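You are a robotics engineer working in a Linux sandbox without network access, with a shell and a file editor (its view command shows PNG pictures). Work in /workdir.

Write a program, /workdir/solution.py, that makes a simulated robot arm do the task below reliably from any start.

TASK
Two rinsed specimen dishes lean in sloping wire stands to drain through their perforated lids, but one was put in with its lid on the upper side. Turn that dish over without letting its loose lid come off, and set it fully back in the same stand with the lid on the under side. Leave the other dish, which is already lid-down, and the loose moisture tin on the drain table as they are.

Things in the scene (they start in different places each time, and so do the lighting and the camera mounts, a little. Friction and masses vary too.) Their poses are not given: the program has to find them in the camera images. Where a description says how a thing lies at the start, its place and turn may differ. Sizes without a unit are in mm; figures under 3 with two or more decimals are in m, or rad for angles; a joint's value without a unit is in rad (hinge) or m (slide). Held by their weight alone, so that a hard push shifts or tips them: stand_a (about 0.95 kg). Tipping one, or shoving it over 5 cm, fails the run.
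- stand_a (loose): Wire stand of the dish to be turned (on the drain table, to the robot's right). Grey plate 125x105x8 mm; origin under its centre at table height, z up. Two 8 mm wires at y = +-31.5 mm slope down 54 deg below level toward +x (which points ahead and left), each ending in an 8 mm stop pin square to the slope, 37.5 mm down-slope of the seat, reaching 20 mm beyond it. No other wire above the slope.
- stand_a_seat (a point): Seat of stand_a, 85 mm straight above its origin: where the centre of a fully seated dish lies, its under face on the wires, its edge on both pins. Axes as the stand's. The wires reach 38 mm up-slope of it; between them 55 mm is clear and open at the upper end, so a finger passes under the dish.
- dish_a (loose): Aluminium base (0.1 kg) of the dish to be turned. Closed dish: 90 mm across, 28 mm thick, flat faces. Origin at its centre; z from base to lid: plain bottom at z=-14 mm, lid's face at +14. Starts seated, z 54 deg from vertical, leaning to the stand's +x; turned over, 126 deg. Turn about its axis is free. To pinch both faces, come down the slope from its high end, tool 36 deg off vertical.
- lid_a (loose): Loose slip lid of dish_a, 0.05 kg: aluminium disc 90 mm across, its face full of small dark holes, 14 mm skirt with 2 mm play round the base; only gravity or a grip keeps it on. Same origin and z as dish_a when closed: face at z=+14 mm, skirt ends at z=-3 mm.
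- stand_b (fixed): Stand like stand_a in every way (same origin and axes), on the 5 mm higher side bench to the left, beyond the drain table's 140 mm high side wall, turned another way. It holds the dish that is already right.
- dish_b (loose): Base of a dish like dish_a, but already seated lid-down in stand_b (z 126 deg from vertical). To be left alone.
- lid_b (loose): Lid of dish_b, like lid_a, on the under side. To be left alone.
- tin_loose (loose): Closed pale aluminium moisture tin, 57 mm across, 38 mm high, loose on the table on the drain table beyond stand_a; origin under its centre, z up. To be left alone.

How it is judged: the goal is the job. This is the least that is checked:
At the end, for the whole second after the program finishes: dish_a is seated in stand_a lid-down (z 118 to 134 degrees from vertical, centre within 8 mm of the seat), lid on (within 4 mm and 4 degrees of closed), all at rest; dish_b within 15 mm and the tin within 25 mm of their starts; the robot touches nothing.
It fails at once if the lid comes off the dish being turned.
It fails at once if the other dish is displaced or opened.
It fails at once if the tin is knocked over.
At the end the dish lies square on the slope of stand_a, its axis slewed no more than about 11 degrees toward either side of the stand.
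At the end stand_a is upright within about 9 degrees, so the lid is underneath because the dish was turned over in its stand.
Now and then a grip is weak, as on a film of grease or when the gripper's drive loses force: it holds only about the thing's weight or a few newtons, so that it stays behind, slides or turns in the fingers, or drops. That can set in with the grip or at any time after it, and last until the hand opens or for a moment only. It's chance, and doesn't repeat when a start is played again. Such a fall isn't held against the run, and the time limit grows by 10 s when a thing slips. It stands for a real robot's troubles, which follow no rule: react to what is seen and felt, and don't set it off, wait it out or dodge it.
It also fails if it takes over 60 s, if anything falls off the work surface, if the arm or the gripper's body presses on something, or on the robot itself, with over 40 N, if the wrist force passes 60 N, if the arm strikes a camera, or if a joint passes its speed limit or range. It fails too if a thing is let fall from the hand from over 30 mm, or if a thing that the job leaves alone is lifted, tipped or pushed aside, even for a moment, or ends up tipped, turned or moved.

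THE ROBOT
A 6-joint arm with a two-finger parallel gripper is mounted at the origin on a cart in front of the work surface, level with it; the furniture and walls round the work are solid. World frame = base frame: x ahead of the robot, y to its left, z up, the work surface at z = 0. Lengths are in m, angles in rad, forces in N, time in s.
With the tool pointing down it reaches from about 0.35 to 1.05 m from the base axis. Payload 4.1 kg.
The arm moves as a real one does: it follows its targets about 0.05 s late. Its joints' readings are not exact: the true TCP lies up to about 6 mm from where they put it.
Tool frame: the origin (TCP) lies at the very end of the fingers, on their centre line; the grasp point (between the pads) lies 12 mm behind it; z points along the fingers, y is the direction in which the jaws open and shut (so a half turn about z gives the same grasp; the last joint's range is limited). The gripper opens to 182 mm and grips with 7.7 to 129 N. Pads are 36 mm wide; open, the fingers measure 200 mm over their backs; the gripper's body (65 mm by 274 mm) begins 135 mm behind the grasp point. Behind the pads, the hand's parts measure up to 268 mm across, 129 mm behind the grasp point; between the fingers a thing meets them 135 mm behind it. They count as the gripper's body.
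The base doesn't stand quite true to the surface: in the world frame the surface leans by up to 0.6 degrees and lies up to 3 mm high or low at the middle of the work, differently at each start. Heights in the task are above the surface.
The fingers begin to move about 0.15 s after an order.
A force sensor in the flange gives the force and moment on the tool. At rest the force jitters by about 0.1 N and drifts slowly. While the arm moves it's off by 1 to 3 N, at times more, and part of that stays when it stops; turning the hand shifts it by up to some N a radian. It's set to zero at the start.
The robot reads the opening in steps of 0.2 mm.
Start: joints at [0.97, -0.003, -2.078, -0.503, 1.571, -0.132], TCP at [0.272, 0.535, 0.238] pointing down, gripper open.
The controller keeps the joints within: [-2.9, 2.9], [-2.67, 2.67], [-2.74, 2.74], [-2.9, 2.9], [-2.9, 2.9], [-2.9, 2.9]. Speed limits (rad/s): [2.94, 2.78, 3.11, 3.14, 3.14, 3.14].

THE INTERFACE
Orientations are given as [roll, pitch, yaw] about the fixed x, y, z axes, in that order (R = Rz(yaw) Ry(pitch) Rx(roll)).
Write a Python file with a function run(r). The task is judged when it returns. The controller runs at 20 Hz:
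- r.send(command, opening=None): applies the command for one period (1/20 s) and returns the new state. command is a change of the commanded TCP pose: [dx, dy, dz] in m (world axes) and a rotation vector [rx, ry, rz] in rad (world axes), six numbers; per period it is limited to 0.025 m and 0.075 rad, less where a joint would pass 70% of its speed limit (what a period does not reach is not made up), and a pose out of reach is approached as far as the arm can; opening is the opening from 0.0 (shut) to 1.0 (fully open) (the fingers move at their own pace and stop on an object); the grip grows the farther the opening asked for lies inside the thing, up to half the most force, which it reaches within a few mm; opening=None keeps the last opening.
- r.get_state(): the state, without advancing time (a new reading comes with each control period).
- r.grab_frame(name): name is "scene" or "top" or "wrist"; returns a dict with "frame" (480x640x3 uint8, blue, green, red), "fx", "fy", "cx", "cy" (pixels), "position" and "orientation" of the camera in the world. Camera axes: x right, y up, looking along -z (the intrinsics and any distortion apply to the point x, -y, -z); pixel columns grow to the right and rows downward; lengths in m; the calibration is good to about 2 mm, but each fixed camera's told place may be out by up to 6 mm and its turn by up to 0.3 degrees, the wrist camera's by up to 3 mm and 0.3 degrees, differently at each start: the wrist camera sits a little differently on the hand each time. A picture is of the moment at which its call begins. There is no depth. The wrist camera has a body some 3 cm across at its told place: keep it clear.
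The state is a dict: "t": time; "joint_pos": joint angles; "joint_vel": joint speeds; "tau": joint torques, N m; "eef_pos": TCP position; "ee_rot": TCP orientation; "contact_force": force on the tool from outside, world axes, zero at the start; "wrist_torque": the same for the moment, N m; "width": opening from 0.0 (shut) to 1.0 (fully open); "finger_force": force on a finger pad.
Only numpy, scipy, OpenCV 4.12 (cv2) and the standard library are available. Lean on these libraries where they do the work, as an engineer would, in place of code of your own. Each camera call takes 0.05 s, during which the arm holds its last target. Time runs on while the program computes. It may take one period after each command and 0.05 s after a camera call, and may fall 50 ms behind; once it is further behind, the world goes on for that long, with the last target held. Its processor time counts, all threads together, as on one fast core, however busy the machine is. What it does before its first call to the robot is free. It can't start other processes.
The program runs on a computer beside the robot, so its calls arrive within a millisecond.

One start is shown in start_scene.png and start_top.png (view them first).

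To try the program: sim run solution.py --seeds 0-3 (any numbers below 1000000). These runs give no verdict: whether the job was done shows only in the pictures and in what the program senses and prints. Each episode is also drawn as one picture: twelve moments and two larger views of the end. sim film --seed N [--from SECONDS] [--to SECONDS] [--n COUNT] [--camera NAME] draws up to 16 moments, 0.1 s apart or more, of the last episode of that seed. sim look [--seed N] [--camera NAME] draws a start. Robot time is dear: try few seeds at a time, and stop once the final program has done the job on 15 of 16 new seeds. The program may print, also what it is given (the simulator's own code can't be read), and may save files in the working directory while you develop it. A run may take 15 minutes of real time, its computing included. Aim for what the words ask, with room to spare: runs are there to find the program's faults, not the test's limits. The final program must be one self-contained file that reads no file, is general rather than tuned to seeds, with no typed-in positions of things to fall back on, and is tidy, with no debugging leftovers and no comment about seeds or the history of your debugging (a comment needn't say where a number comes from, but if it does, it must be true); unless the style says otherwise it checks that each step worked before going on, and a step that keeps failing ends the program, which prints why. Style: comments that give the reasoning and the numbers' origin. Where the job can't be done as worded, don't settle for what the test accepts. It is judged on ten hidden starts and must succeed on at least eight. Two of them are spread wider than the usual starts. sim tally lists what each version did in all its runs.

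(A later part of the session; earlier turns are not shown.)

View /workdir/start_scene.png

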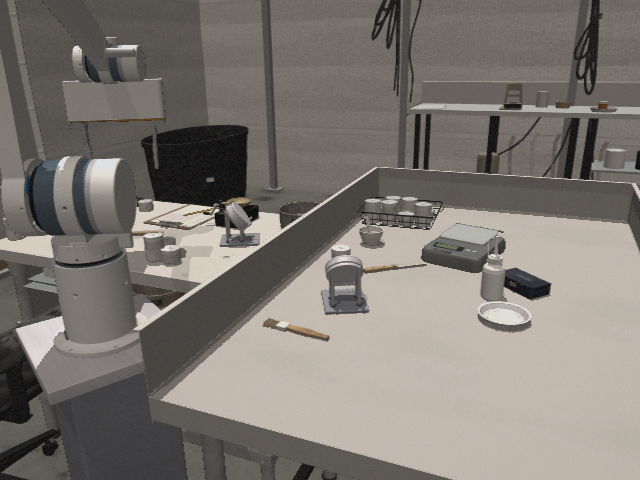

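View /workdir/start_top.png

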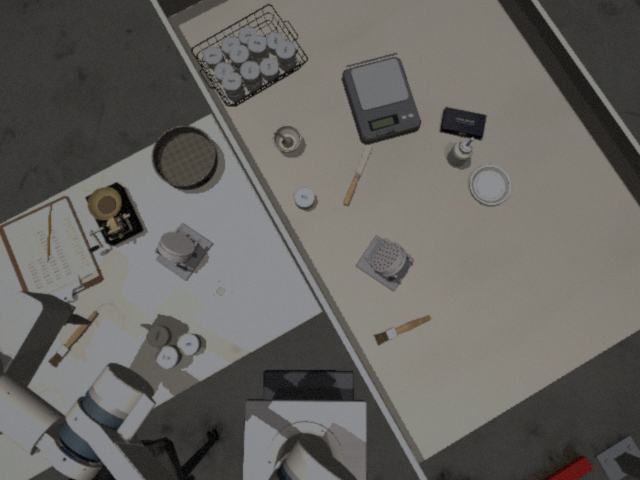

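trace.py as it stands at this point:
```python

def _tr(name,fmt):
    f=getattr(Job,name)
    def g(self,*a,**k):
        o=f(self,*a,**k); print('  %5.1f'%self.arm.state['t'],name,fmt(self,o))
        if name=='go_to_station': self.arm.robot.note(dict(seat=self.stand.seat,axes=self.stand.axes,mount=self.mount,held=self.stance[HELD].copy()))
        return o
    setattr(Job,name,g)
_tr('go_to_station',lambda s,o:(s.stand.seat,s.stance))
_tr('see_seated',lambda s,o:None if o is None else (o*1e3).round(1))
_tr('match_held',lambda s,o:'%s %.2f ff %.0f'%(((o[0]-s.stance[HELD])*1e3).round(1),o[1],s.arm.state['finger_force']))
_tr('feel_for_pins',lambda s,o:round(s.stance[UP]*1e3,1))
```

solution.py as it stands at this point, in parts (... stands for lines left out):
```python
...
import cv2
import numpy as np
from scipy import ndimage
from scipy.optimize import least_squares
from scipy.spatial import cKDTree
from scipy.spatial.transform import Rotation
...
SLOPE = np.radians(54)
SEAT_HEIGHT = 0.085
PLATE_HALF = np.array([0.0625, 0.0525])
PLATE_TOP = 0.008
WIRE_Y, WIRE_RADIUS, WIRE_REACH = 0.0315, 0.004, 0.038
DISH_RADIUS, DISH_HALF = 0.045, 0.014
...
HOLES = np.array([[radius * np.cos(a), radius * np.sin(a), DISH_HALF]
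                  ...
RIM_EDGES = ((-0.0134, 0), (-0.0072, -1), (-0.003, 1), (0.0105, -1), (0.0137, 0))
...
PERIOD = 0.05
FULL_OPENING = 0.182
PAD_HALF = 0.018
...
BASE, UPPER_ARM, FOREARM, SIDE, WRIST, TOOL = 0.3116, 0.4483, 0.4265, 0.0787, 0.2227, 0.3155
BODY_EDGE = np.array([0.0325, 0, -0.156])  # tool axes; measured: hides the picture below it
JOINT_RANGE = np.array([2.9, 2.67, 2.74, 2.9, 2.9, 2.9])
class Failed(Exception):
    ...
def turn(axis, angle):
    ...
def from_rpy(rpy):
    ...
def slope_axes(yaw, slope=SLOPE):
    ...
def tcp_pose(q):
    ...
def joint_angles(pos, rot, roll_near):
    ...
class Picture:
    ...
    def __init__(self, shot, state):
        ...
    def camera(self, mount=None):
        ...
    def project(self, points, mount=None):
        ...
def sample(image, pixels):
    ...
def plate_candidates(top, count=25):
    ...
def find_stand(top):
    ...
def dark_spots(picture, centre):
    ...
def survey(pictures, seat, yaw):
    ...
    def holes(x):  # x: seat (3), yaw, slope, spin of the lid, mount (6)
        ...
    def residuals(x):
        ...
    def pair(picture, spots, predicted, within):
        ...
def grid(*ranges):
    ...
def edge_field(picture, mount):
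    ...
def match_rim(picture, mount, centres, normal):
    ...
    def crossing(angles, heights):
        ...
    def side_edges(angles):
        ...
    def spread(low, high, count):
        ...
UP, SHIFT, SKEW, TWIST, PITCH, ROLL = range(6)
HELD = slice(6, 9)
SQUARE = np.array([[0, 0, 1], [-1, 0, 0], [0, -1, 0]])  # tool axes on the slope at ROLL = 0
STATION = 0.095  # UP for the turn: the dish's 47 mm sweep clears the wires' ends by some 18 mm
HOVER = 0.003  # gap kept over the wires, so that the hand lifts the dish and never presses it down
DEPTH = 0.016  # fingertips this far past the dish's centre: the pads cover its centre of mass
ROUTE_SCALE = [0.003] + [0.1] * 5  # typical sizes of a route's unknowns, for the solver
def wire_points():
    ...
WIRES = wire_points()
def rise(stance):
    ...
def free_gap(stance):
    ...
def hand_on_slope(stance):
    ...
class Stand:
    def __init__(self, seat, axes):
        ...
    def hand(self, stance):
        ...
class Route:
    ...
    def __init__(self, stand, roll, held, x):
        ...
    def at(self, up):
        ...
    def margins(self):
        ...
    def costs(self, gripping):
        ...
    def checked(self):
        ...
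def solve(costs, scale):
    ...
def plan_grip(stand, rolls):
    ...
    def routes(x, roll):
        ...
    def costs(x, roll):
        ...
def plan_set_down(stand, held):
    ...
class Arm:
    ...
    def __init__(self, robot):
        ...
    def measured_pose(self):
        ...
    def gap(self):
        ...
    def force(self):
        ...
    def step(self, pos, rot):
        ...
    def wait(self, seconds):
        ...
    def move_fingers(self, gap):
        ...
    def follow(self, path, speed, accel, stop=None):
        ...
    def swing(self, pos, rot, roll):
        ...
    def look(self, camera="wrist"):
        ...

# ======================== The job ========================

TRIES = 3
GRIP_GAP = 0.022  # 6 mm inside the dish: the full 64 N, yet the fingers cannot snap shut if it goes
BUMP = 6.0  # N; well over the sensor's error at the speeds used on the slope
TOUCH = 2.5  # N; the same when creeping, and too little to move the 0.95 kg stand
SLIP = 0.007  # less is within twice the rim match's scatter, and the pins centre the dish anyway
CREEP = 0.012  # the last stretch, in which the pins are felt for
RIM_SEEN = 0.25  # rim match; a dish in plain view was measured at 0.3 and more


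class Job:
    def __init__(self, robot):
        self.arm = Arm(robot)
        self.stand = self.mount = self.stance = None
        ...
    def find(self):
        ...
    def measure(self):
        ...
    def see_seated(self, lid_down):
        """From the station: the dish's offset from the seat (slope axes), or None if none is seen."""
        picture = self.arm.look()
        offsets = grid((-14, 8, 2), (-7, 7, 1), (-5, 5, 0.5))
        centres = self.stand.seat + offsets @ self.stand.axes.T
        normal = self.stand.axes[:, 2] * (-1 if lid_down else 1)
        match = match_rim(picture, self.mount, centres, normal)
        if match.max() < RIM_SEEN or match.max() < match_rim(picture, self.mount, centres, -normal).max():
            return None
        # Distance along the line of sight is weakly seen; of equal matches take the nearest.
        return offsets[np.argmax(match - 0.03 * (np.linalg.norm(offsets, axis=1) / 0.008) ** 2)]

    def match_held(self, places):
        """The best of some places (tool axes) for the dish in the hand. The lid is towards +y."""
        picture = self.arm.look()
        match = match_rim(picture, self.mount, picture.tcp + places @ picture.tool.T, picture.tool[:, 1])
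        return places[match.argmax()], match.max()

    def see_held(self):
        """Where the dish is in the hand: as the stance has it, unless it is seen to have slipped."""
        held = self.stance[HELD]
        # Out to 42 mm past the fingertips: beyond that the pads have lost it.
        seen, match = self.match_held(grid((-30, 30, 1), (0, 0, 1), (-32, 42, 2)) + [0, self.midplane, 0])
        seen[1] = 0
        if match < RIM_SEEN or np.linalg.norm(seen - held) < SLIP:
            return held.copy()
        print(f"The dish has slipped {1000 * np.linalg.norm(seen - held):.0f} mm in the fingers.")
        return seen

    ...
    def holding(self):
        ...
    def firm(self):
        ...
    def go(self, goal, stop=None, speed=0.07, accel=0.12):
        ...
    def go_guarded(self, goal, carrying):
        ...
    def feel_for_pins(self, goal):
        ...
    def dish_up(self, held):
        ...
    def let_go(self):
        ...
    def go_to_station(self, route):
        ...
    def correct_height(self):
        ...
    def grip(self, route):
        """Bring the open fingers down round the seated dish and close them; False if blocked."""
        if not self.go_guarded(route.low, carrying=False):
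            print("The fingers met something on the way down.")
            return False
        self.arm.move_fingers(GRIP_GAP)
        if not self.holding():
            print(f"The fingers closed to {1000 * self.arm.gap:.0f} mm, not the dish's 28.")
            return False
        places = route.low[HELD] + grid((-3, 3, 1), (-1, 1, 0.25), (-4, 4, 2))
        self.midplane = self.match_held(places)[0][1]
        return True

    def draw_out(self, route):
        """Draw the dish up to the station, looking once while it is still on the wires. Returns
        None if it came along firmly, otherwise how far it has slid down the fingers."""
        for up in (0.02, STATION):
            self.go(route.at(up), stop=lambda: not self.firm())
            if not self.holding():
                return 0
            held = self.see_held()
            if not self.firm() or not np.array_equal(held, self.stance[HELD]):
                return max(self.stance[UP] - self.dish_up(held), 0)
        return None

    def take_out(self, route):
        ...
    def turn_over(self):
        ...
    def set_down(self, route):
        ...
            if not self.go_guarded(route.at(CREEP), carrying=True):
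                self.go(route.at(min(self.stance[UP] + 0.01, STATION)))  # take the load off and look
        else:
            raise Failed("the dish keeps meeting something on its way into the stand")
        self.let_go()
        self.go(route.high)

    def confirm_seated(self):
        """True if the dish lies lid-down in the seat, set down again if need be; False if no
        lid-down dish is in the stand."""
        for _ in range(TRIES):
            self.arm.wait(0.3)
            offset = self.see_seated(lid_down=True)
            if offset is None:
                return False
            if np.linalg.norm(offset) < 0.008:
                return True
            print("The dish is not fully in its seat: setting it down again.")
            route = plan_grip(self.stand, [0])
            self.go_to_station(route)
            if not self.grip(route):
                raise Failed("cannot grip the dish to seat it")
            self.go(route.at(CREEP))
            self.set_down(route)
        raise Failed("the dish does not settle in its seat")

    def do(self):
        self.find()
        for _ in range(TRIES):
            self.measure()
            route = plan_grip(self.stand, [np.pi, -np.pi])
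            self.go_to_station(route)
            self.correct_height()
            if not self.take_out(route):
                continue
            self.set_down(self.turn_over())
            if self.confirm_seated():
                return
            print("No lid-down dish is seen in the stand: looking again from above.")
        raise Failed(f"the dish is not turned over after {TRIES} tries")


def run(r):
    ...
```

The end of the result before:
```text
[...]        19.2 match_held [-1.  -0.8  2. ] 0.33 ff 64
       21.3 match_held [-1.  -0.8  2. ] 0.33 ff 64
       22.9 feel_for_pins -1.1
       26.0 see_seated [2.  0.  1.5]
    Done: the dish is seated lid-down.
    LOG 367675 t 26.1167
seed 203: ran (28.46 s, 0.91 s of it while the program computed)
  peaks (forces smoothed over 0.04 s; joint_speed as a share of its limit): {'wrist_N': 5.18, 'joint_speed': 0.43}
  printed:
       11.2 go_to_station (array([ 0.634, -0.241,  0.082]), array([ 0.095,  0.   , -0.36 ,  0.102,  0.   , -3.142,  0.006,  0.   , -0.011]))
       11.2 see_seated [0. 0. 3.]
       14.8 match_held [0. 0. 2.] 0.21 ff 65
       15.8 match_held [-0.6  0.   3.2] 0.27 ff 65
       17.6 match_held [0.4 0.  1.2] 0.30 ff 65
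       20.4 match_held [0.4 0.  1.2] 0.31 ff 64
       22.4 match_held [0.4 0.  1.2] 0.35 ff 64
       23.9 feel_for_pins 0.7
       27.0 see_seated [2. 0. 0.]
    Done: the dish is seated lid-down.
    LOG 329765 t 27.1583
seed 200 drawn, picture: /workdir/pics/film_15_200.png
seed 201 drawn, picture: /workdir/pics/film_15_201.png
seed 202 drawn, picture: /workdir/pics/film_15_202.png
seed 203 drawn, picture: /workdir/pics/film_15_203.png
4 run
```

```bash
cd /workdir; cat > t10.py <<'E'
from solution import *
import pickle,glob
np.set_printoptions(precision=2,suppress=True,linewidth=190)
for fn in sorted(glob.glob('d/run*.pkl')):
    L,F,N=pickle.load(open(fn,'rb')); n=N[0]; o=grid((-14, 8, 2), (-7, 7, 1), (-5, 5, 0.5)); out=[]
    for i,sg in ((4,1),(-1,-1)):
        p=Picture(F[i][2],F[i][1]); nn=n['axes'][:,2]*sg
        m=lambda off,nn: match_rim(p,n['mount'],n['seat']+(o+off)@n['axes'].T,nn).max()
        out.append(np.array([m(0,nn),m(0,-nn),m([0,0,-.04],nn),m([0,0,-.06],nn),m([0,0,.04],nn),m([0,0,-.015],nn)]))
    print(fn,*out)
E
python3 t10.py
```

View /workdir/pics/film_15_203.png

```text
d/run324745.pkl [0.33 0.21 0.07 0.1  0.1  0.16] [0.41 0.24 0.09 0.09 0.04 0.14]
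d/run329765.pkl [0.41 0.24 0.07 0.06 0.07 0.17] [0.41 0.26 0.07 0.12 0.06 0.18]
d/run341457.pkl [0.42 0.26 0.06 0.07 0.06 0.24] [0.35 0.21 0.07 0.11 0.06 0.16]
d/run346056.pkl [0.37 0.25 0.09 0.09 0.07 0.13] [0.41 0.26 0.07 0.08 0.04 0.16]
d/run361207.pkl [0.31 0.18 0.05 0.07 0.1  0.14] [0.35 0.24 0.05 0.09 0.04 0.15]
d/run367675.pkl [0.38 0.23 0.05 0.07 0.09 0.18] [0.42 0.26 0.07 0.06 0.04 0.17]
d/run371163.pkl [0.44 0.26 0.07 0.08 0.09 0.16] [0.41 0.31 0.07 0.11 0.06 0.14]
d/run374615.pkl [0.33 0.19 0.05 0.08 0.08 0.15] [0.38 0.25 0.07 0.09 0.06 0.16]
d/run509567.pkl [0.35 0.23 0.08 0.07 0.07 0.16] [0.39 0.27 0.05 0.05 0.05 0.15]
```

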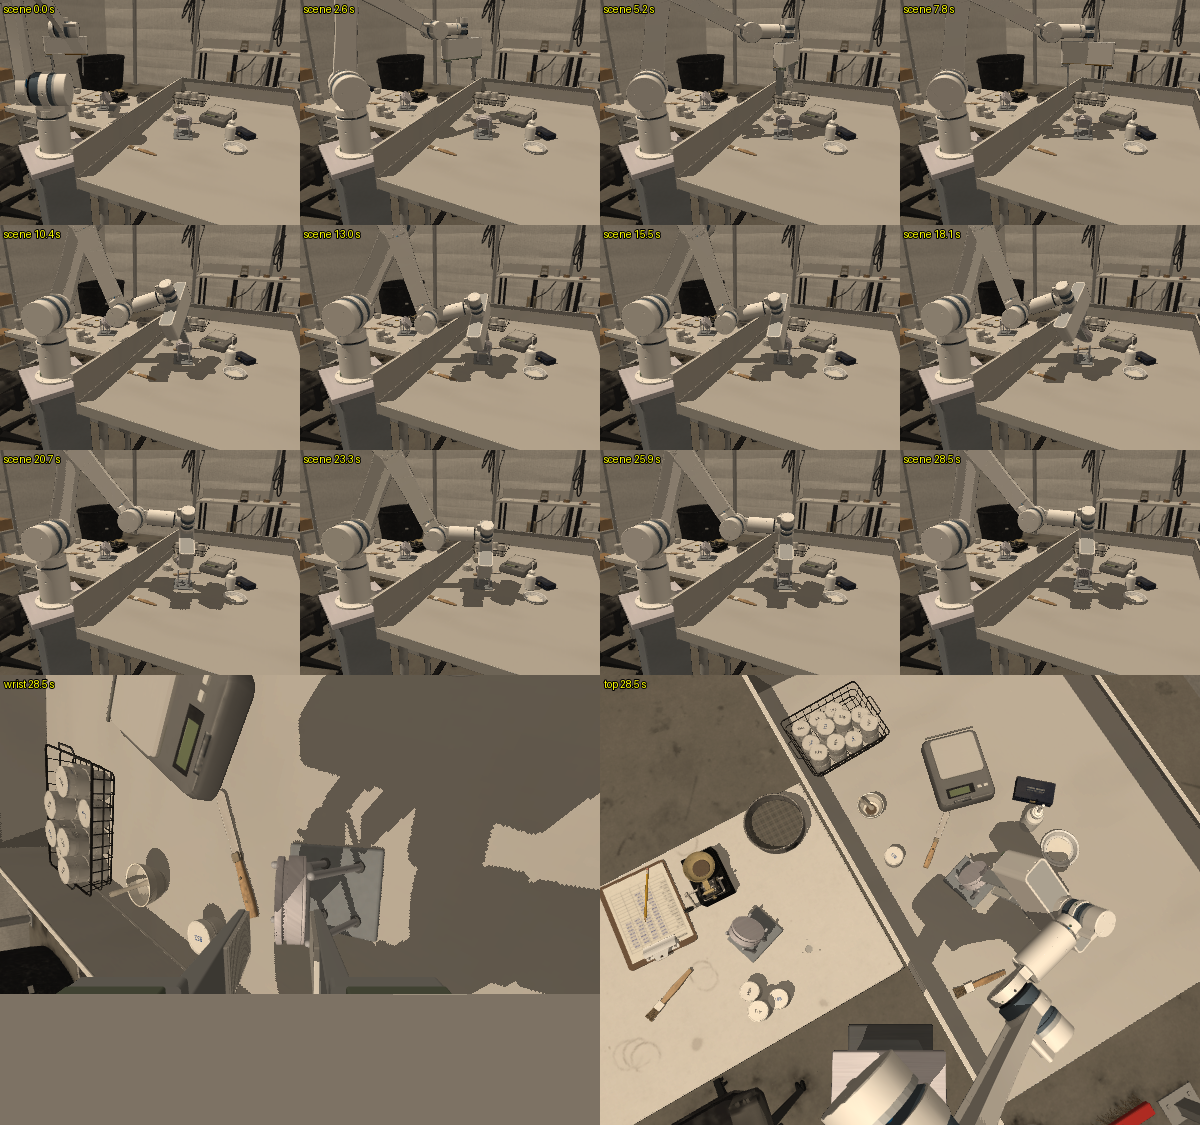

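```bash
cd /workdir; python3 - <<'E'
s=open('rest.py').read()
s=s.replace("RIM_SEEN = 0.25  # rim match; a dish in plain view was measured at 0.3 and more","RIM_SEEN = 0.2  # rim match; measured: 0.3 and more for a seated dish, 0.12 at most beside it")
s=s.replace('''        """The best of some places (tool axes) for the dish in the hand. The lid is towards +y."""
        picture = self.arm.look()
        match = match_rim(picture, self.mount, picture.tcp + places @ picture.tool.T, picture.tool[:, 1])
        return places[match.argmax()], match.max()
''','''        """Rim match for each of some places (tool axes) in the hand. The lid is towards +y."""
        picture = self.arm.look()
        return match_rim(picture, self.mount, picture.tcp + places @ picture.tool.T, picture.tool[:, 1])
''')
a=s.index("        # Out to 42 mm past"); b=s.index("        print(f\"The dish has slipped")
s=s[:a]+'''        places = grid((-30, 30, 1), (0, 0, 1), (-32, 42, 2))  # farther out the pads have lost it
        match = self.match_held(places + [0, self.midplane, 0])
        seen, near = places[match.argmax()], np.linalg.norm(places - held, axis=1) < SLIP
        if match[near].max() > 0.95 * match.max():
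            return held.copy()
'''+s[b:]
s=s.replace("self.midplane = self.match_held(places)[0][1]","self.midplane = places[self.match_held(places).argmax(), 1]")
s=s.replace("SLIP = 0.007  # less is within twice the rim match's scatter, and the pins centre the dish anyway","SLIP = 0.007  # the rim match errs by up to 4 mm, and the pins centre a dish that is this far off")
open('rest.py','w').write(s)
s=open('trace.py').read()
a=s.index("_tr('match_held'"); b=s.index("_tr('feel")
s=s[:a]+'''_mh=Job.match_held
def _m(self,pl):
    m=_mh(self,pl); print('  %5.1f held'%self.arm.state['t'],((pl[m.argmax()]-self.stance[HELD])*1e3).round(1),'%.2f ff %.0f up %.0f'%(m.max(),self.arm.state['finger_force'],self.stance[UP]*1e3)); return m
Job.match_held=_m
'''+s[b:]
open('trace.py','w').write(s)
E
cat > inj.py <<'E'

_send=_Rec.send; _S=dict(left=0,hide=0)
def _s(s,c,o=None):
    if _S['left']>0: _S['left']-=1; o=_S['op']/182; _S['hide']=8
    x=dict(_send(s,c,o))
    if _S['hide']>0:
        _S['hide']-=1
        if x['width']>27/182: x['width']=27.8/182; x['finger_force']=64.
    return x
_Rec.send=_s
def _once(name,n,op,after=False):
    f=getattr(Job,name); d=[]
    def g(self,*a,**k):
        if not d:
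            d.append(1); print('INJECT',name); _S.update(left=n,op=op)
            if after: self.arm.wait(.6)
        return f(self,*a,**k)
    setattr(Job,name,g)
E
python3 build.py; (cat solution.py trace.py wrap.py inj.py; echo "_once('draw_out',14,29); _once('set_down',2,28.5,True)") > try2.py; sim run try2.py --seeds 204
```

```text
seed 204: ran (33.74 s, 0.64 s of it while the program computed)
  peaks (forces smoothed over 0.04 s; joint_speed as a share of its limit): {'wrist_N': 8.6, 'joint_speed': 0.46}
  printed:
       11.1 go_to_station (array([ 0.609, -0.179,  0.082]), array([ 0.095,  0.   , -0.121,  0.032,  0.   , -3.142, -0.   ,  0.   , -0.016]))
       11.1 see_seated [0.  2.  1.5]
       14.4 held [ 0.  -0.2  2. ] 0.33 ff 65 up 0
    INJECT draw_out
       15.4 held [ 2.  -0.2 20.2] 0.36 ff 64 up 20
    The dish has slipped 20 mm in the fingers.
    The grip is poor: putting the dish back to grip it afresh.
       16.1 feel_for_pins 17.1
       19.1 held [ 1.  -0.2  2. ] 0.33 ff 65 up 0
       20.1 held [ 1.  -0.2  2.2] 0.32 ff 65 up 20
       21.9 held [ 1.  -0.2  2.2] 0.29 ff 65 up 95
    INJECT set_down
       25.3 held [ 2.  -0.2 12.2] 0.34 ff 64 up 95
    The dish has slipped 12 mm in the fingers.
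       27.6 held [ 0.  -0.2  0. ] 0.35 ff 64 up 12
       29.2 feel_for_pins -1.1
       32.3 see_seated [0. 1. 2.]
    Done: the dish is seated lid-down.
    LOG 334314 t 32.4417
seed 204 drawn, picture: /workdir/pics/film_16_204.png
1 run
```

```bash
cd /workdir; (cat solution.py trace.py wrap.py inj.py; echo "_once('set_down',7,28.5,True)") > try2.py; sim run try2.py --seeds 205
(cat solution.py trace.py wrap.py inj.py; cat <<'E'
_go=Job.go; _d=[]
def _g(self,goal,*a,**k):
    if not _d and goal[UP]==STATION and self.stance[UP]==.02: _d.append(1); print('INJECT'); _S.update(left=26,op=28.5)
    return _go(self,goal,*a,**k)
Job.go=_g
E
) > try2.py; sim run try2.py --seeds 206
(cat solution.py trace.py wrap.py inj.py; cat <<'E'
_st=Arm.step; _d=[]
def _g(self,*a):
    if not _d and self.asked_gap==GRIP_GAP and abs(self.state['joint_pos'][5])<1.9: _d.append(1); print('INJECT'); _S.update(left=3,op=28.1)
    return _st(self,*a)
Arm.step=_g
E
) > try2.py; sim run try2.py --seeds 207
```

```text
seed 205: ran (28.21 s, 0.31 s of it while the program computed)
  peaks (forces smoothed over 0.04 s; joint_speed as a share of its limit): {'wrist_N': 3.19, 'joint_speed': 0.46}
  printed:
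       10.7 go_to_station (array([ 0.517, -0.392,  0.083]), array([ 0.095,  0.   ,  0.   ,  0.   ,  0.   ,  3.142, -0.   ,  0.   , -0.016]))
       10.7 see_seated [-2.  0.  0.]
       14.0 held [-1.  -0.5  0. ] 0.36 ff 65 up 0
       15.0 held [-1.  -0.5 -0.2] 0.33 ff 65 up 20
       16.8 held [-2.  -0.5 -0.2] 0.27 ff 65 up 95
    INJECT set_down
       20.2 held [-2.  -0.5 11.8] 0.23 ff 64 up 95
    The dish has slipped 12 mm in the fingers.
       22.5 held [ 1.  -0.5  2. ] 0.26 ff 64 up 12
       23.7 feel_for_pins 3.7
       26.8 see_seated [-2. -1.  1.]
    Done: the dish is seated lid-down.
    LOG 335736 t 26.9083
seed 205 drawn, picture: /workdir/pics/film_17_205.png
1 run
seed 206: ran (40.18 s, 1.12 s of it while the program computed)
  peaks (forces smoothed over 0.04 s; joint_speed as a share of its limit): {'wrist_N': 4.58, 'joint_speed': 0.45}
  printed:
       13.5 go_to_station (array([ 0.497, -0.347,  0.079]), array([ 0.095,  0.   , -0.344,  0.118,  0.   , -3.142,  0.005,  0.   , -0.014]))
       13.5 see_seated [ 2.  -1.   1.5]
       17.1 held [0. 0. 2.] 0.29 ff 65 up 0
       18.1 held [-0.2  0.   2.1] 0.26 ff 65 up 20
    INJECT
       19.9 held [ 0.8  0.  24.1] 0.35 ff 64 up 95
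    The dish has slipped 24 mm in the fingers.
    The grip is poor: putting the dish back to grip it afresh.
       23.0 feel_for_pins 23.9
       26.6 held [-2.  -0.2  4. ] 0.30 ff 65 up 0
       27.6 held [-1.2 -0.2  4.1] 0.28 ff 65 up 20
       29.4 held [-1.2 -0.2  4.1] 0.29 ff 65 up 95
       32.2 held [-2.2 -0.2  0.1] 0.32 ff 64 up 95
       34.2 held [-2.2 -0.2  0.1] 0.31 ff 64 up 12
       35.6 feel_for_pins 1.3
       38.7 see_seated [2. 1. 1.]
    Done: the dish is seated lid-down.
    LOG 340729 t 38.875
seed 206 drawn, picture: /workdir/pics/film_18_206.png
1 run
seed 207: ran (27.55 s, 0.4 s of it while the program computed)
  peaks (forces smoothed over 0.04 s; joint_speed as a share of its limit): {'wrist_N': 8.33, 'joint_speed': 0.46}
  printed:
       10.5 go_to_station (array([ 0.518, -0.299,  0.085]), array([ 0.095,  0.   ,  0.   ,  0.   ,  0.   ,  3.142,  0.   ,  0.   , -0.016]))
       10.5 see_seated [2. 0. 1.]
       13.8 held [-1.  0.  0.] 0.25 ff 65 up 0
       14.8 held [-1.  0.  0.] 0.26 ff 65 up 20
       16.6 held [-1.  0.  0.] 0.26 ff 65 up 95
    INJECT
       19.4 held [18.  0. 30.] 0.39 ff 64 up 95
    The dish has slipped 35 mm in the fingers.
       21.9 held [1. 0. 0.] 0.41 ff 65 up 12
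       23.1 feel_for_pins 3.4
       26.1 see_seated [ 2.  0. -2.]
    Done: the dish is seated lid-down.
    LOG 340688 t 26.25
seed 207 drawn, picture: /workdir/pics/film_19_207.png
1 run
```

```bash
cd /workdir; python3 -c "
import pickle
L,F,N=pickle.load(open('d/run340729.pkl','rb')); print([(n,round(s['t'],1),round(s['joint_pos'][5],2)) for n,s,f in F[:7]])"
(cat solution.py trace.py wrap.py inj.py; echo "_once('set_down',10,30.5,True)") > try2.py; sim run try2.py --seeds 205
(cat solution.py trace.py wrap.py inj.py; cat <<'E'
_go=Job.go; _d=[]
def _g(self,goal,*a,**k):
    if not _d and goal[UP]==STATION and self.stance[UP]==.02: _d.append(1); print('INJECT'); _S.update(left=28,op=31)
    return _go(self,goal,*a,**k)
Job.go=_g
E
) > try2.py; sim run try2.py --seeds 206
```

```text
[('top', 0.0, np.float64(-0.13)), ('wrist', 3.7, np.float64(-1.2)), ('wrist', 5.9, np.float64(0.37)), ('wrist', 8.2, np.float64(1.95)), ('wrist', 13.5, np.float64(-2.86)), ('wrist', 17.1, np.float64(-2.86)), ('wrist', 18.1, np.float64(-2.86))]
seed 205: ran (30.56 s, 0.51 s of it while the program computed)
  peaks (forces smoothed over 0.04 s; joint_speed as a share of its limit): {'wrist_N': 3.15, 'joint_speed': 0.46}
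  printed:
       10.9 go_to_station (array([ 0.517, -0.392,  0.083]), array([ 0.095,  0.   , -0.   ,  0.   ,  0.   ,  3.142, -0.   ,  0.   , -0.016]))
       10.9 see_seated [-2.  0.  0.]
       14.1 held [-1.  -0.5  0. ] 0.36 ff 65 up 0
       15.1 held [-1.  -0.5 -0.2] 0.33 ff 65 up 20
       16.9 held [-1.  -0.5 -0.2] 0.27 ff 65 up 95
    INJECT set_down
       20.4 held [-15.   -0.5  57.8] 0.19 ff 64 up 95
    The dish has slipped 60 mm in the fingers.
       22.5 held [ 13.   -0.5 -40. ] 0.25 ff 64 up 12
    The dish has slipped 42 mm in the fingers.
       24.7 held [ 1.  -0.5  0. ] 0.27 ff 64 up 12
       26.0 feel_for_pins 2.5
       29.1 see_seated [ 0. -1.  1.]
    Done: the dish is seated lid-down.
    LOG 335736 t 29.1917
seed 205 drawn, picture: /workdir/pics/film_20_205.png
1 run
seed 206: ran (38.08 s, 0.78 s of it while the program computed)
  peaks (forces smoothed over 0.04 s; joint_speed as a share of its limit): {'wrist_N': 4.5, 'joint_speed': 0.45}
  printed:
       13.0 go_to_station (array([ 0.497, -0.347,  0.079]), array([ 0.095,  0.   , -0.344,  0.118,  0.   , -3.142,  0.005,  0.   , -0.014]))
       13.0 see_seated [ 2.  -1.   1.5]
       16.6 held [0. 0. 2.] 0.29 ff 65 up 0
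       17.6 held [-0.2  0.   2.1] 0.26 ff 65 up 20
    INJECT
       19.3 held [-31.2   0.  -17.9] 0.07 ff 0 up 94
    The dish has slipped 36 mm in the fingers.
    The grip is poor: putting the dish back to grip it afresh.
       24.4 held [-2.  -0.2  2. ] 0.31 ff 64 up 0
       25.4 held [-2.2 -0.2  2.1] 0.28 ff 64 up 20
       27.1 held [-1.2 -0.2  4.1] 0.28 ff 64 up 95
       30.1 held [-1.2 -0.2 -1.9] 0.27 ff 64 up 95
       32.1 held [-1.2 -0.2 -1.9] 0.26 ff 64 up 12
       33.6 feel_for_pins 0.7
       36.7 see_seated [6. 2. 1.]
    Done: the dish is seated lid-down.
    LOG 340729 t 36.7833
seed 206 drawn, picture: /workdir/pics/film_21_206.png
1 run
```

```bash
cd /workdir; sim film --seed 205 --from 19.7 --to 26 --n 16 --camera wrist; python3 - <<'E'
import pickle,numpy as np
for fn,a,b in (('335736',19.6,21),('340729',18.8,22)):
  L,F,N=pickle.load(open(f'd/run{fn}.pkl','rb'))
  print([(round(s['t'],2),round(o*182,1),round(s['width']*182,1),round(s['finger_force'])) for c,o,s in L if a<s['t']<b])
E
```

```text
picture: /workdir/pics/part_1_205.png
[(19.61, np.float64(22.0), 27.8, 64), (19.66, np.float64(22.0), 27.8, 64), (19.71, np.float64(22.0), 27.8, 64), (19.76, np.float64(22.0), 27.8, 64), (19.81, 30.5, 27.8, 64), (19.86, 30.5, 27.8, 64), (19.91, 30.5, 27.8, 64), (19.96, 30.5, 29.4, 0), (20.01, 30.5, 30.2, 1), (20.06, 30.5, 30.4, 1), (20.11, 30.5, 30.4, 1), (20.16, 30.5, 30.4, 1), (20.21, 30.5, 30.4, 1), (20.26, 30.5, 30.4, 1), (20.31, np.float64(22.0), 30.4, 1), (20.36, np.float64(22.0), 30.4, 1), (20.54, np.float64(22.0), 27.8, 64), (20.59, np.float64(22.0), 27.8, 64), (20.64, np.float64(22.0), 27.8, 64), (20.69, np.float64(22.0), 27.8, 64), (20.74, np.float64(22.0), 27.8, 64), (20.79, np.float64(22.0), 27.8, 64), (20.84, np.float64(22.0), 27.8, 64), (20.89, np.float64(22.0), 27.8, 64), (20.94, np.float64(22.0), 27.8, 64), (20.99, np.float64(22.0), 27.8, 64)]
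[(18.85, 31.0, 31.0, 0), (18.9, 31.0, 31.0, 0), (18.95, 31.0, 31.0, 0), (19.0, 31.0, 31.0, 0), (19.05, 31.0, 31.0, 0), (19.1, 31.0, 31.0, 0), (19.15, np.float64(22.0), 31.0, 0), (19.2, np.float64(22.0), 31.0, 0), (19.25, np.float64(22.0), 31.0, 0), (19.3, np.float64(22.0), 26.4, 0), (19.4, np.float64(22.0), 22.5, 0), (19.45, np.float64(22.0), 22.1, 0), (19.5, np.float64(22.0), 22.1, 0), (19.55, np.float64(22.0), 22.1, 0), (19.6, np.float64(24.1), 22.1, 0), (19.65, np.float64(26.0), 22.1, 0), (19.7, np.float64(28.0), 22.1, 0), (19.75, np.float64(30.0), 23.3, 0), (19.8, np.float64(31.9), 25.1, 0), (19.85, np.float64(33.9), 27.0, 0), (19.9, np.float64(35.8), 29.0, 0), (19.95, np.float64(37.8), 30.8, 0), (20.0, np.float64(39.8), 32.9, 0), (20.05, np.float64(41.7), 34.9, 0), (20.1, np.float64(43.7), 36.7, 0), (20.15, np.float64(45.7), 38.7, 0), (20.2, np.float64(47.6), 40.8, 0), (20.25, np.float64(49.6), 42.6, 0), (20.3, np.float64(51.6), 44.6, 0), (20.35, np.float64(53.5), 46.6, 0), (20.4, np.float64(55.5), 48.5, 0), (20.45, np.float64(57.4), 50.5, 0), (20.5, np.float64(59.4), 52.5, 0), (20.55, np.float64(61.4), 54.4, 0), (20.6, np.float64(61.4), 56.4, 0), (20.65, np.float64(61.4), 58.4, 0), (20.7, np.float64(61.4), 60.2, 0), (20.75, np.float64(61.4), 61.0, 0), (20.8, np.float64(61.4), 61.3, 0), (20.85, np.float64(61.4), 61.3, 0), (20.9, np.float64(61.4), 61.5, 0), (20.95, np.float64(61.4), 61.5, 0), (21.0, np.float64(61.4), 61.5, 0), (21.05, np.float64(61.4), 61.5, 0), (21.1, np.float64(61.4), 61.5, 0), (21.15, np.float64(61.4), 61.5, 0), (21.2, np.float64(61.4), 61.5, 0), (21.25, np.float64(61.4), 61.5, 0), (21.3, np.float64(61.4), 61.5, 0), (21.35, np.float64(61.4), 61.5, 0), (21.4, np.float64(61.4), 61.5, 0), (21.45, np.float64(61.4), 61.5, 0), (21.5, np.float64(61.4), 61.5, 0), (21.55, np.float64(61.4), 61.5, 0), (21.6, np.float64(61.4), 61.5, 0), (21.65, np.float64(61.4), 61.5, 0), (21.7, np.float64(61.4), 61.5, 0), (21.75, np.float64(61.4), 61.5, 0), (21.8, np.float64(61.4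), 61.5, 0), (21.85, np.float64(61.4), 61.5, 0), (21.9, np.float64(61.4), 61.5, 0), (21.95, np.float64(61.4), 61.5, 0)]
```

View /workdir/pics/part_1_205.png

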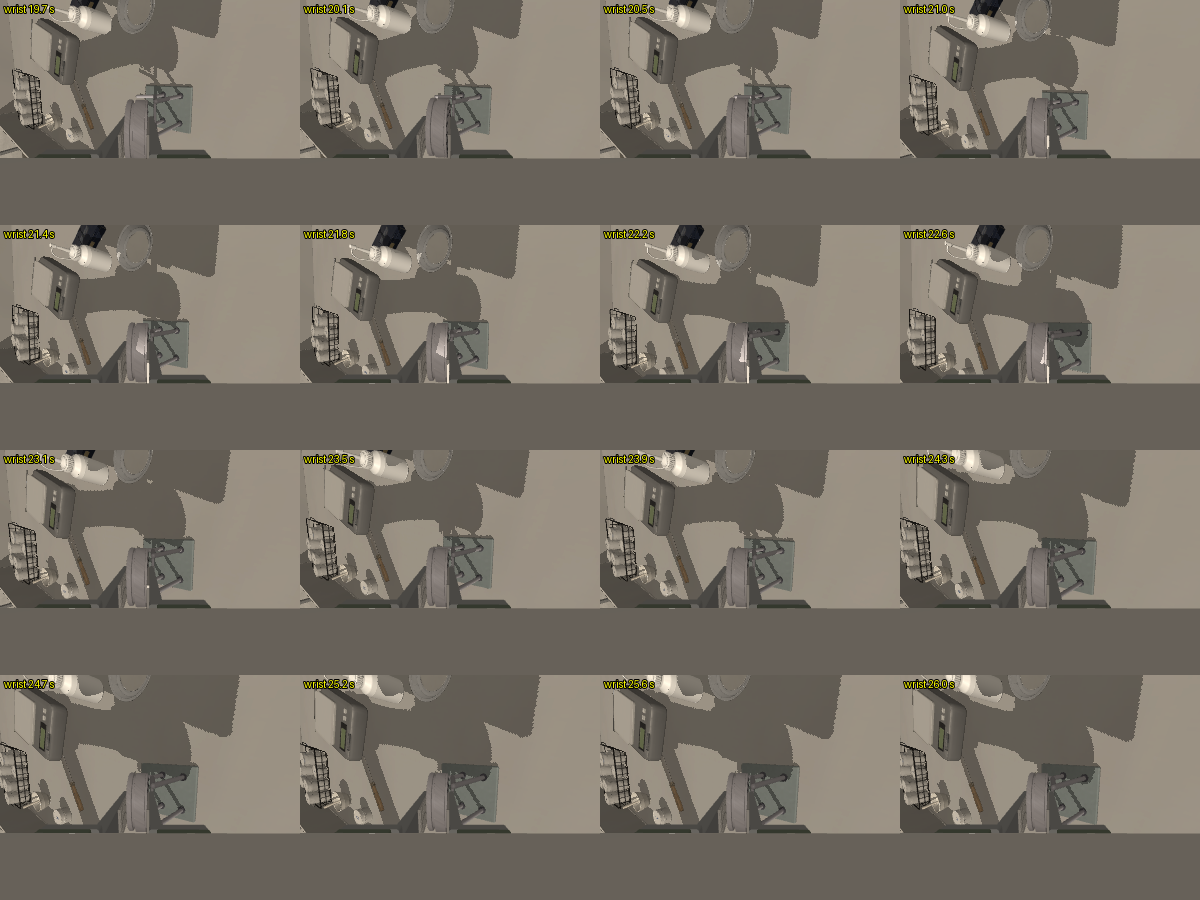

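```bash
cd /workdir; python3 - <<'E'
s=open('rest.py').read()
s=s.replace("offsets = grid((-14, 8, 2), (-7, 7, 1), (-5, 5, 0.5))","offsets = grid((-14, 4, 2), (-7, 7, 1), (-5, 5, 0.5))  # the pins bar the way down")
a=s.index("    def confirm_seated"); b=s.index("    def do(self)")
s=s[:a]+'''    def seat_again(self):
        print("The dish is not fully in its seat: setting it down again.")
        route = plan_grip(self.stand, [0])
        self.go_to_station(route)
        if not self.grip(route):
            raise Failed("cannot grip the dish to seat it")
        self.go(route.at(CREEP))
        self.set_down(route)

    def confirm_seated(self):
        """True if the dish lies lid-down in the seat, set down again if need be; False if no
        lid-down dish is in the stand."""
        for attempt in range(TRIES):
            if attempt:
                self.seat_again()
            self.arm.wait(0.3)
            offset = self.see_seated(lid_down=True)
            if offset is None:
                return False
            if np.linalg.norm(offset) < 0.008:
                return True
        raise Failed("the dish does not settle in its seat")

'''+s[b:]
s=s.replace('''            if not self.holding():
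                return 0
            held = self.see_held()''','''            self.arm.wait(0.1)
            if not self.holding():
                return self.stance[UP]
            held = self.see_held()''')
open('rest.py','w').write(s)
E
python3 build.py
(cat solution.py trace.py wrap.py inj.py; echo "_once('set_down',6,40,True)") | sed "s/_S\['hide'\]=8/_S['hide']=0/" > try2.py; sim run try2.py --seeds 208
(cat solution.py trace.py wrap.py inj.py; cat <<'E'
_st=Arm.step; _d=[]
def _g(self,*a):
    if not _d and self.asked_gap==GRIP_GAP and self.pos[2]>.125: _d.append(1); print('INJECT'); _S.update(left=8,op=36)
    return _st(self,*a)
Arm.step=_g
_ss=Job.see_seated; _e=[]
def _h(self,lid_down):
    o=_ss(self,lid_down)
    if lid_down and not _e: _e.append(1); print('FAKE unseated'); return np.array([-.01,0,0])
    return o
Job.see_seated=_h
E
) | sed "s/_S\['hide'\]=8/_S['hide']=0/" > try2.py; sim run try2.py --seeds 209
```

```text
seed 208: ran (34.26 s, 0.61 s of it while the program computed)
  peaks (forces smoothed over 0.04 s; joint_speed as a share of its limit): {'wrist_N': 16.19, 'joint_speed': 0.47}
  printed:
       10.7 go_to_station (array([ 0.552, -0.256,  0.084]), array([ 0.095,  0.   ,  0.   ,  0.   ,  0.   ,  3.142, -0.   ,  0.   , -0.016]))
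       10.7 see_seated [0. 0. 0.]
       13.9 held [ 0.  0. -2.] 0.28 ff 65 up 0
       15.0 held [-2.   0.  -2.1] 0.26 ff 65 up 20
       16.9 held [ 0.   0.  -2.1] 0.26 ff 65 up 95
    INJECT set_down
    The dish slid out of the fingers.
       21.5 see_seated None
    No lid-down dish is seen in the stand: looking again from above.
    Stopped: the wrist camera shows no lid-up dish seated in the stand.
    LOG 372955 t 32.9083
seed 208 drawn, picture: /workdir/pics/film_22_208.png
1 run
seed 209: ran (58.06 s, 1.71 s of it while the program computed)
  peaks (forces smoothed over 0.04 s; joint_speed as a share of its limit): {'wrist_N': 9.15, 'joint_speed': 0.51}
  printed:
       11.4 go_to_station (array([ 0.47 , -0.179,  0.086]), array([ 0.095,  0.   ,  0.084,  0.134,  0.   , -3.142, -0.   ,  0.   , -0.017]))
       11.4 see_seated [2. 0. 0.]
       14.9 held [ 0.  -0.2  0. ] 0.30 ff 64 up 0
       16.0 held [-0.7 -0.2  1.2] 0.25 ff 64 up 20
    INJECT
    The dish slid out of the fingers.
       30.8 go_to_station (array([ 0.471, -0.179,  0.086]), array([ 0.095,  0.   ,  0.077,  0.137,  0.   , -3.142,  0.   ,  0.   , -0.015]))
       30.8 see_seated [2. 0. 0.]
       34.3 held [ 0.  -0.5  2. ] 0.32 ff 65 up 0
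       35.4 held [-0.1 -0.5  1.1] 0.27 ff 65 up 20
       37.3 held [-2.1 -0.5  1.1] 0.25 ff 65 up 95
       40.1 held [-0.1 -0.5  1.1] 0.32 ff 64 up 95
       42.1 held [-0.1 -0.5  1.1] 0.31 ff 64 up 12
       43.7 feel_for_pins -0.5
       46.8 see_seated [0. 0. 1.]
    FAKE unseated
    The dish is not fully in its seat: setting it down again.
       48.2 go_to_station (array([ 0.471, -0.179,  0.086]), array([ 0.095,  0.   ,  0.107,  0.   ,  0.   ,  0.   , -0.001,  0.   , -0.016]))
       51.4 held [ 0.  -0.5  2. ] 0.30 ff 64 up 0
       52.2 held [-0.4 -0.5  2. ] 0.32 ff 64 up 12
       53.5 feel_for_pins 1.9
       56.6 see_seated [2.  1.  1.5]
    Done: the dish is seated lid-down.
    LOG 346721 t 56.7
seed 209 drawn, picture: /workdir/pics/film_23_209.png
1 run
```

```bash
cd /workdir; sim film --seed 208 --from 19.7 --to 21.2 --n 16 --camera wrist
```

View /workdir/pics/film_22_208.png

```text
picture: /workdir/pics/part_2_208.png
```

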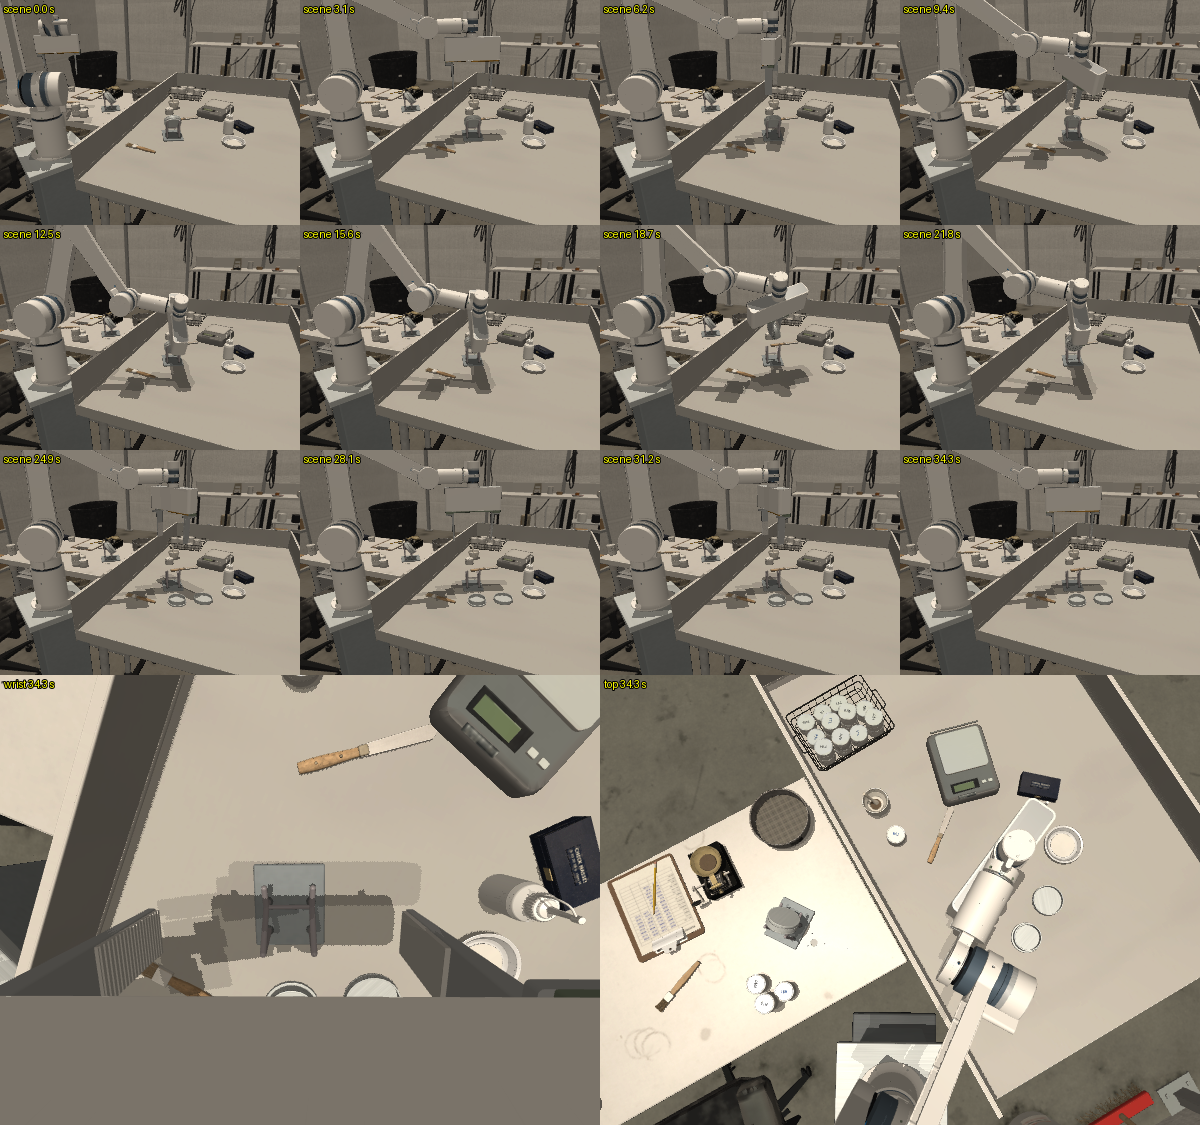

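View /workdir/pics/part_2_208.png

```bash
cd /workdir; python3 - <<'E'
import pickle,numpy as np
L,F,N=pickle.load(open(f'd/run372955.pkl','rb'))
print([(round(s['t'],2),float(round(o*182,1)),round(s['width']*182,1),round(s['finger_force'])) for c,o,s in L if 19.6<s['t']<22.5])
E
sim film --seed 208 --from 21.0 --to 23.2 --n 12 --camera wrist
```

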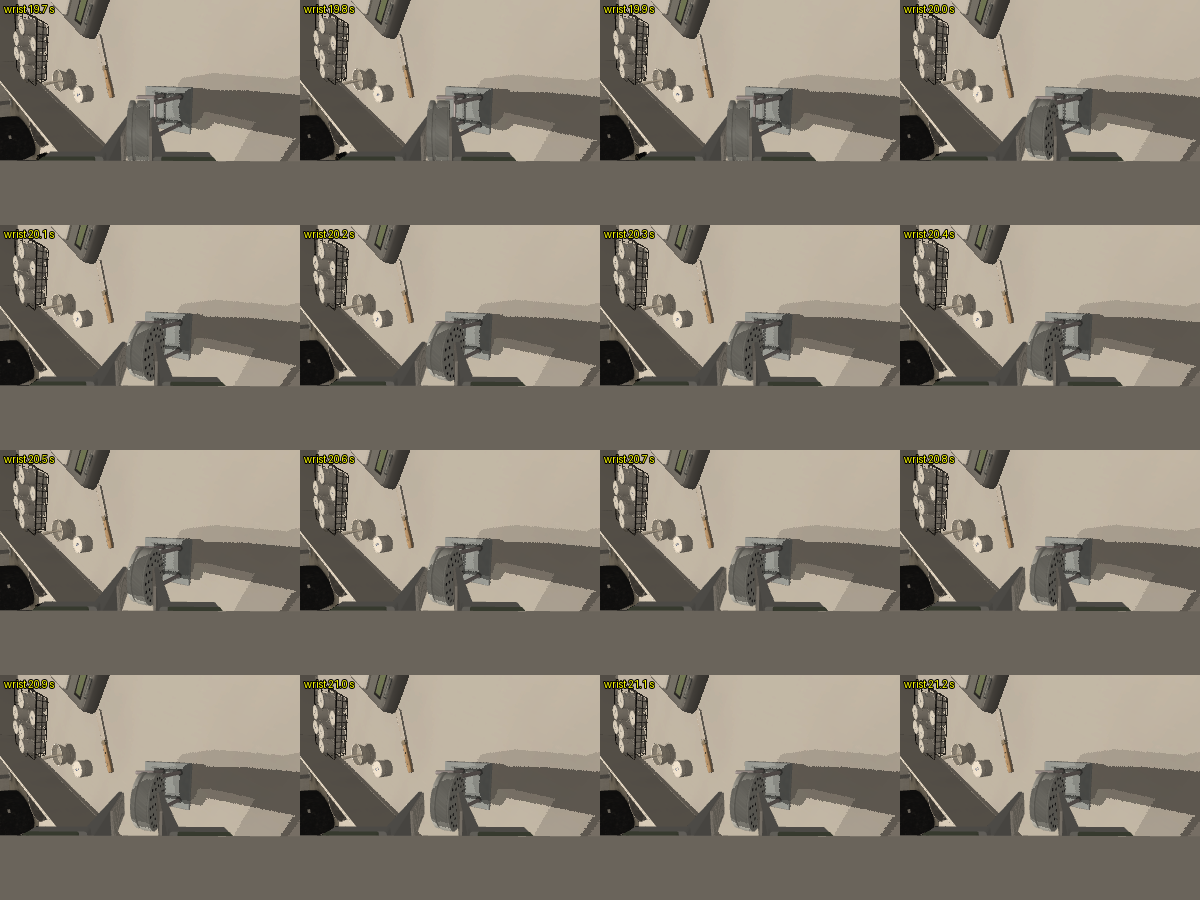

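```text
[(19.61, 22.0, 27.8, 64), (19.66, 22.0, 27.8, 64), (19.71, 22.0, 27.8, 64), (19.76, 22.0, 27.8, 64), (19.81, 40.0, 27.8, 64), (19.86, 40.0, 27.8, 64), (19.91, 40.0, 27.8, 64), (19.96, 40.0, 33.1, 1), (20.01, 40.0, 37.5, 0), (20.06, 40.0, 39.1, 1), (20.11, 22.0, 39.8, 0), (20.16, 22.0, 40.0, 0), (20.21, 22.0, 40.0, 0), (20.26, 22.0, 36.7, 51), (20.31, 22.0, 36.3, 51), (20.36, 22.0, 36.3, 52), (20.41, 38.2, 36.3, 52), (20.46, 40.2, 36.3, 52), (20.51, 42.1, 36.3, 52), (20.56, 44.0, 37.5, 3), (20.61, 45.9, 39.3, 0), (20.66, 47.9, 41.2, 0), (20.71, 49.8, 43.0, 0), (20.76, 49.8, 44.8, 0), (20.81, 49.8, 46.9, 0), (20.86, 49.8, 48.7, 0), (20.91, 49.8, 49.5, 0), (20.96, 49.8, 49.7, 0), (21.01, 49.8, 49.7, 0), (21.06, 49.8, 49.7, 0), (21.11, 49.8, 49.7, 0), (21.16, 49.8, 49.7, 0), (21.21, 49.8, 49.7, 0), (21.26, 49.8, 49.7, 0), (21.31, 49.8, 49.7, 0), (21.36, 49.8, 49.7, 0), (21.41, 49.8, 49.7, 0), (21.46, 49.8, 49.7, 0), (21.51, 49.8, 49.7, 0), (21.61, 182.0, 49.7, 0), (21.66, 182.0, 49.7, 0), (21.71, 182.0, 49.7, 0), (21.76, 182.0, 55.2, 0), (21.81, 182.0, 65.3, 0), (21.86, 182.0, 76.9, 0), (21.91, 182.0, 89.0, 0), (21.96, 182.0, 101.4, 0), (22.01, 182.0, 113.8, 0), (22.06, 182.0, 126.4, 0), (22.11, 182.0, 138.9, 0), (22.16, 182.0, 151.3, 0), (22.21, 182.0, 163.9, 0), (22.26, 182.0, 175.0, 0), (22.31, 182.0, 179.5, 0), (22.36, 182.0, 181.1, 0), (22.41, 182.0, 181.7, 0), (22.46, 182.0, 181.9, 0)]
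picture: /workdir/pics/part_3_208.png
```

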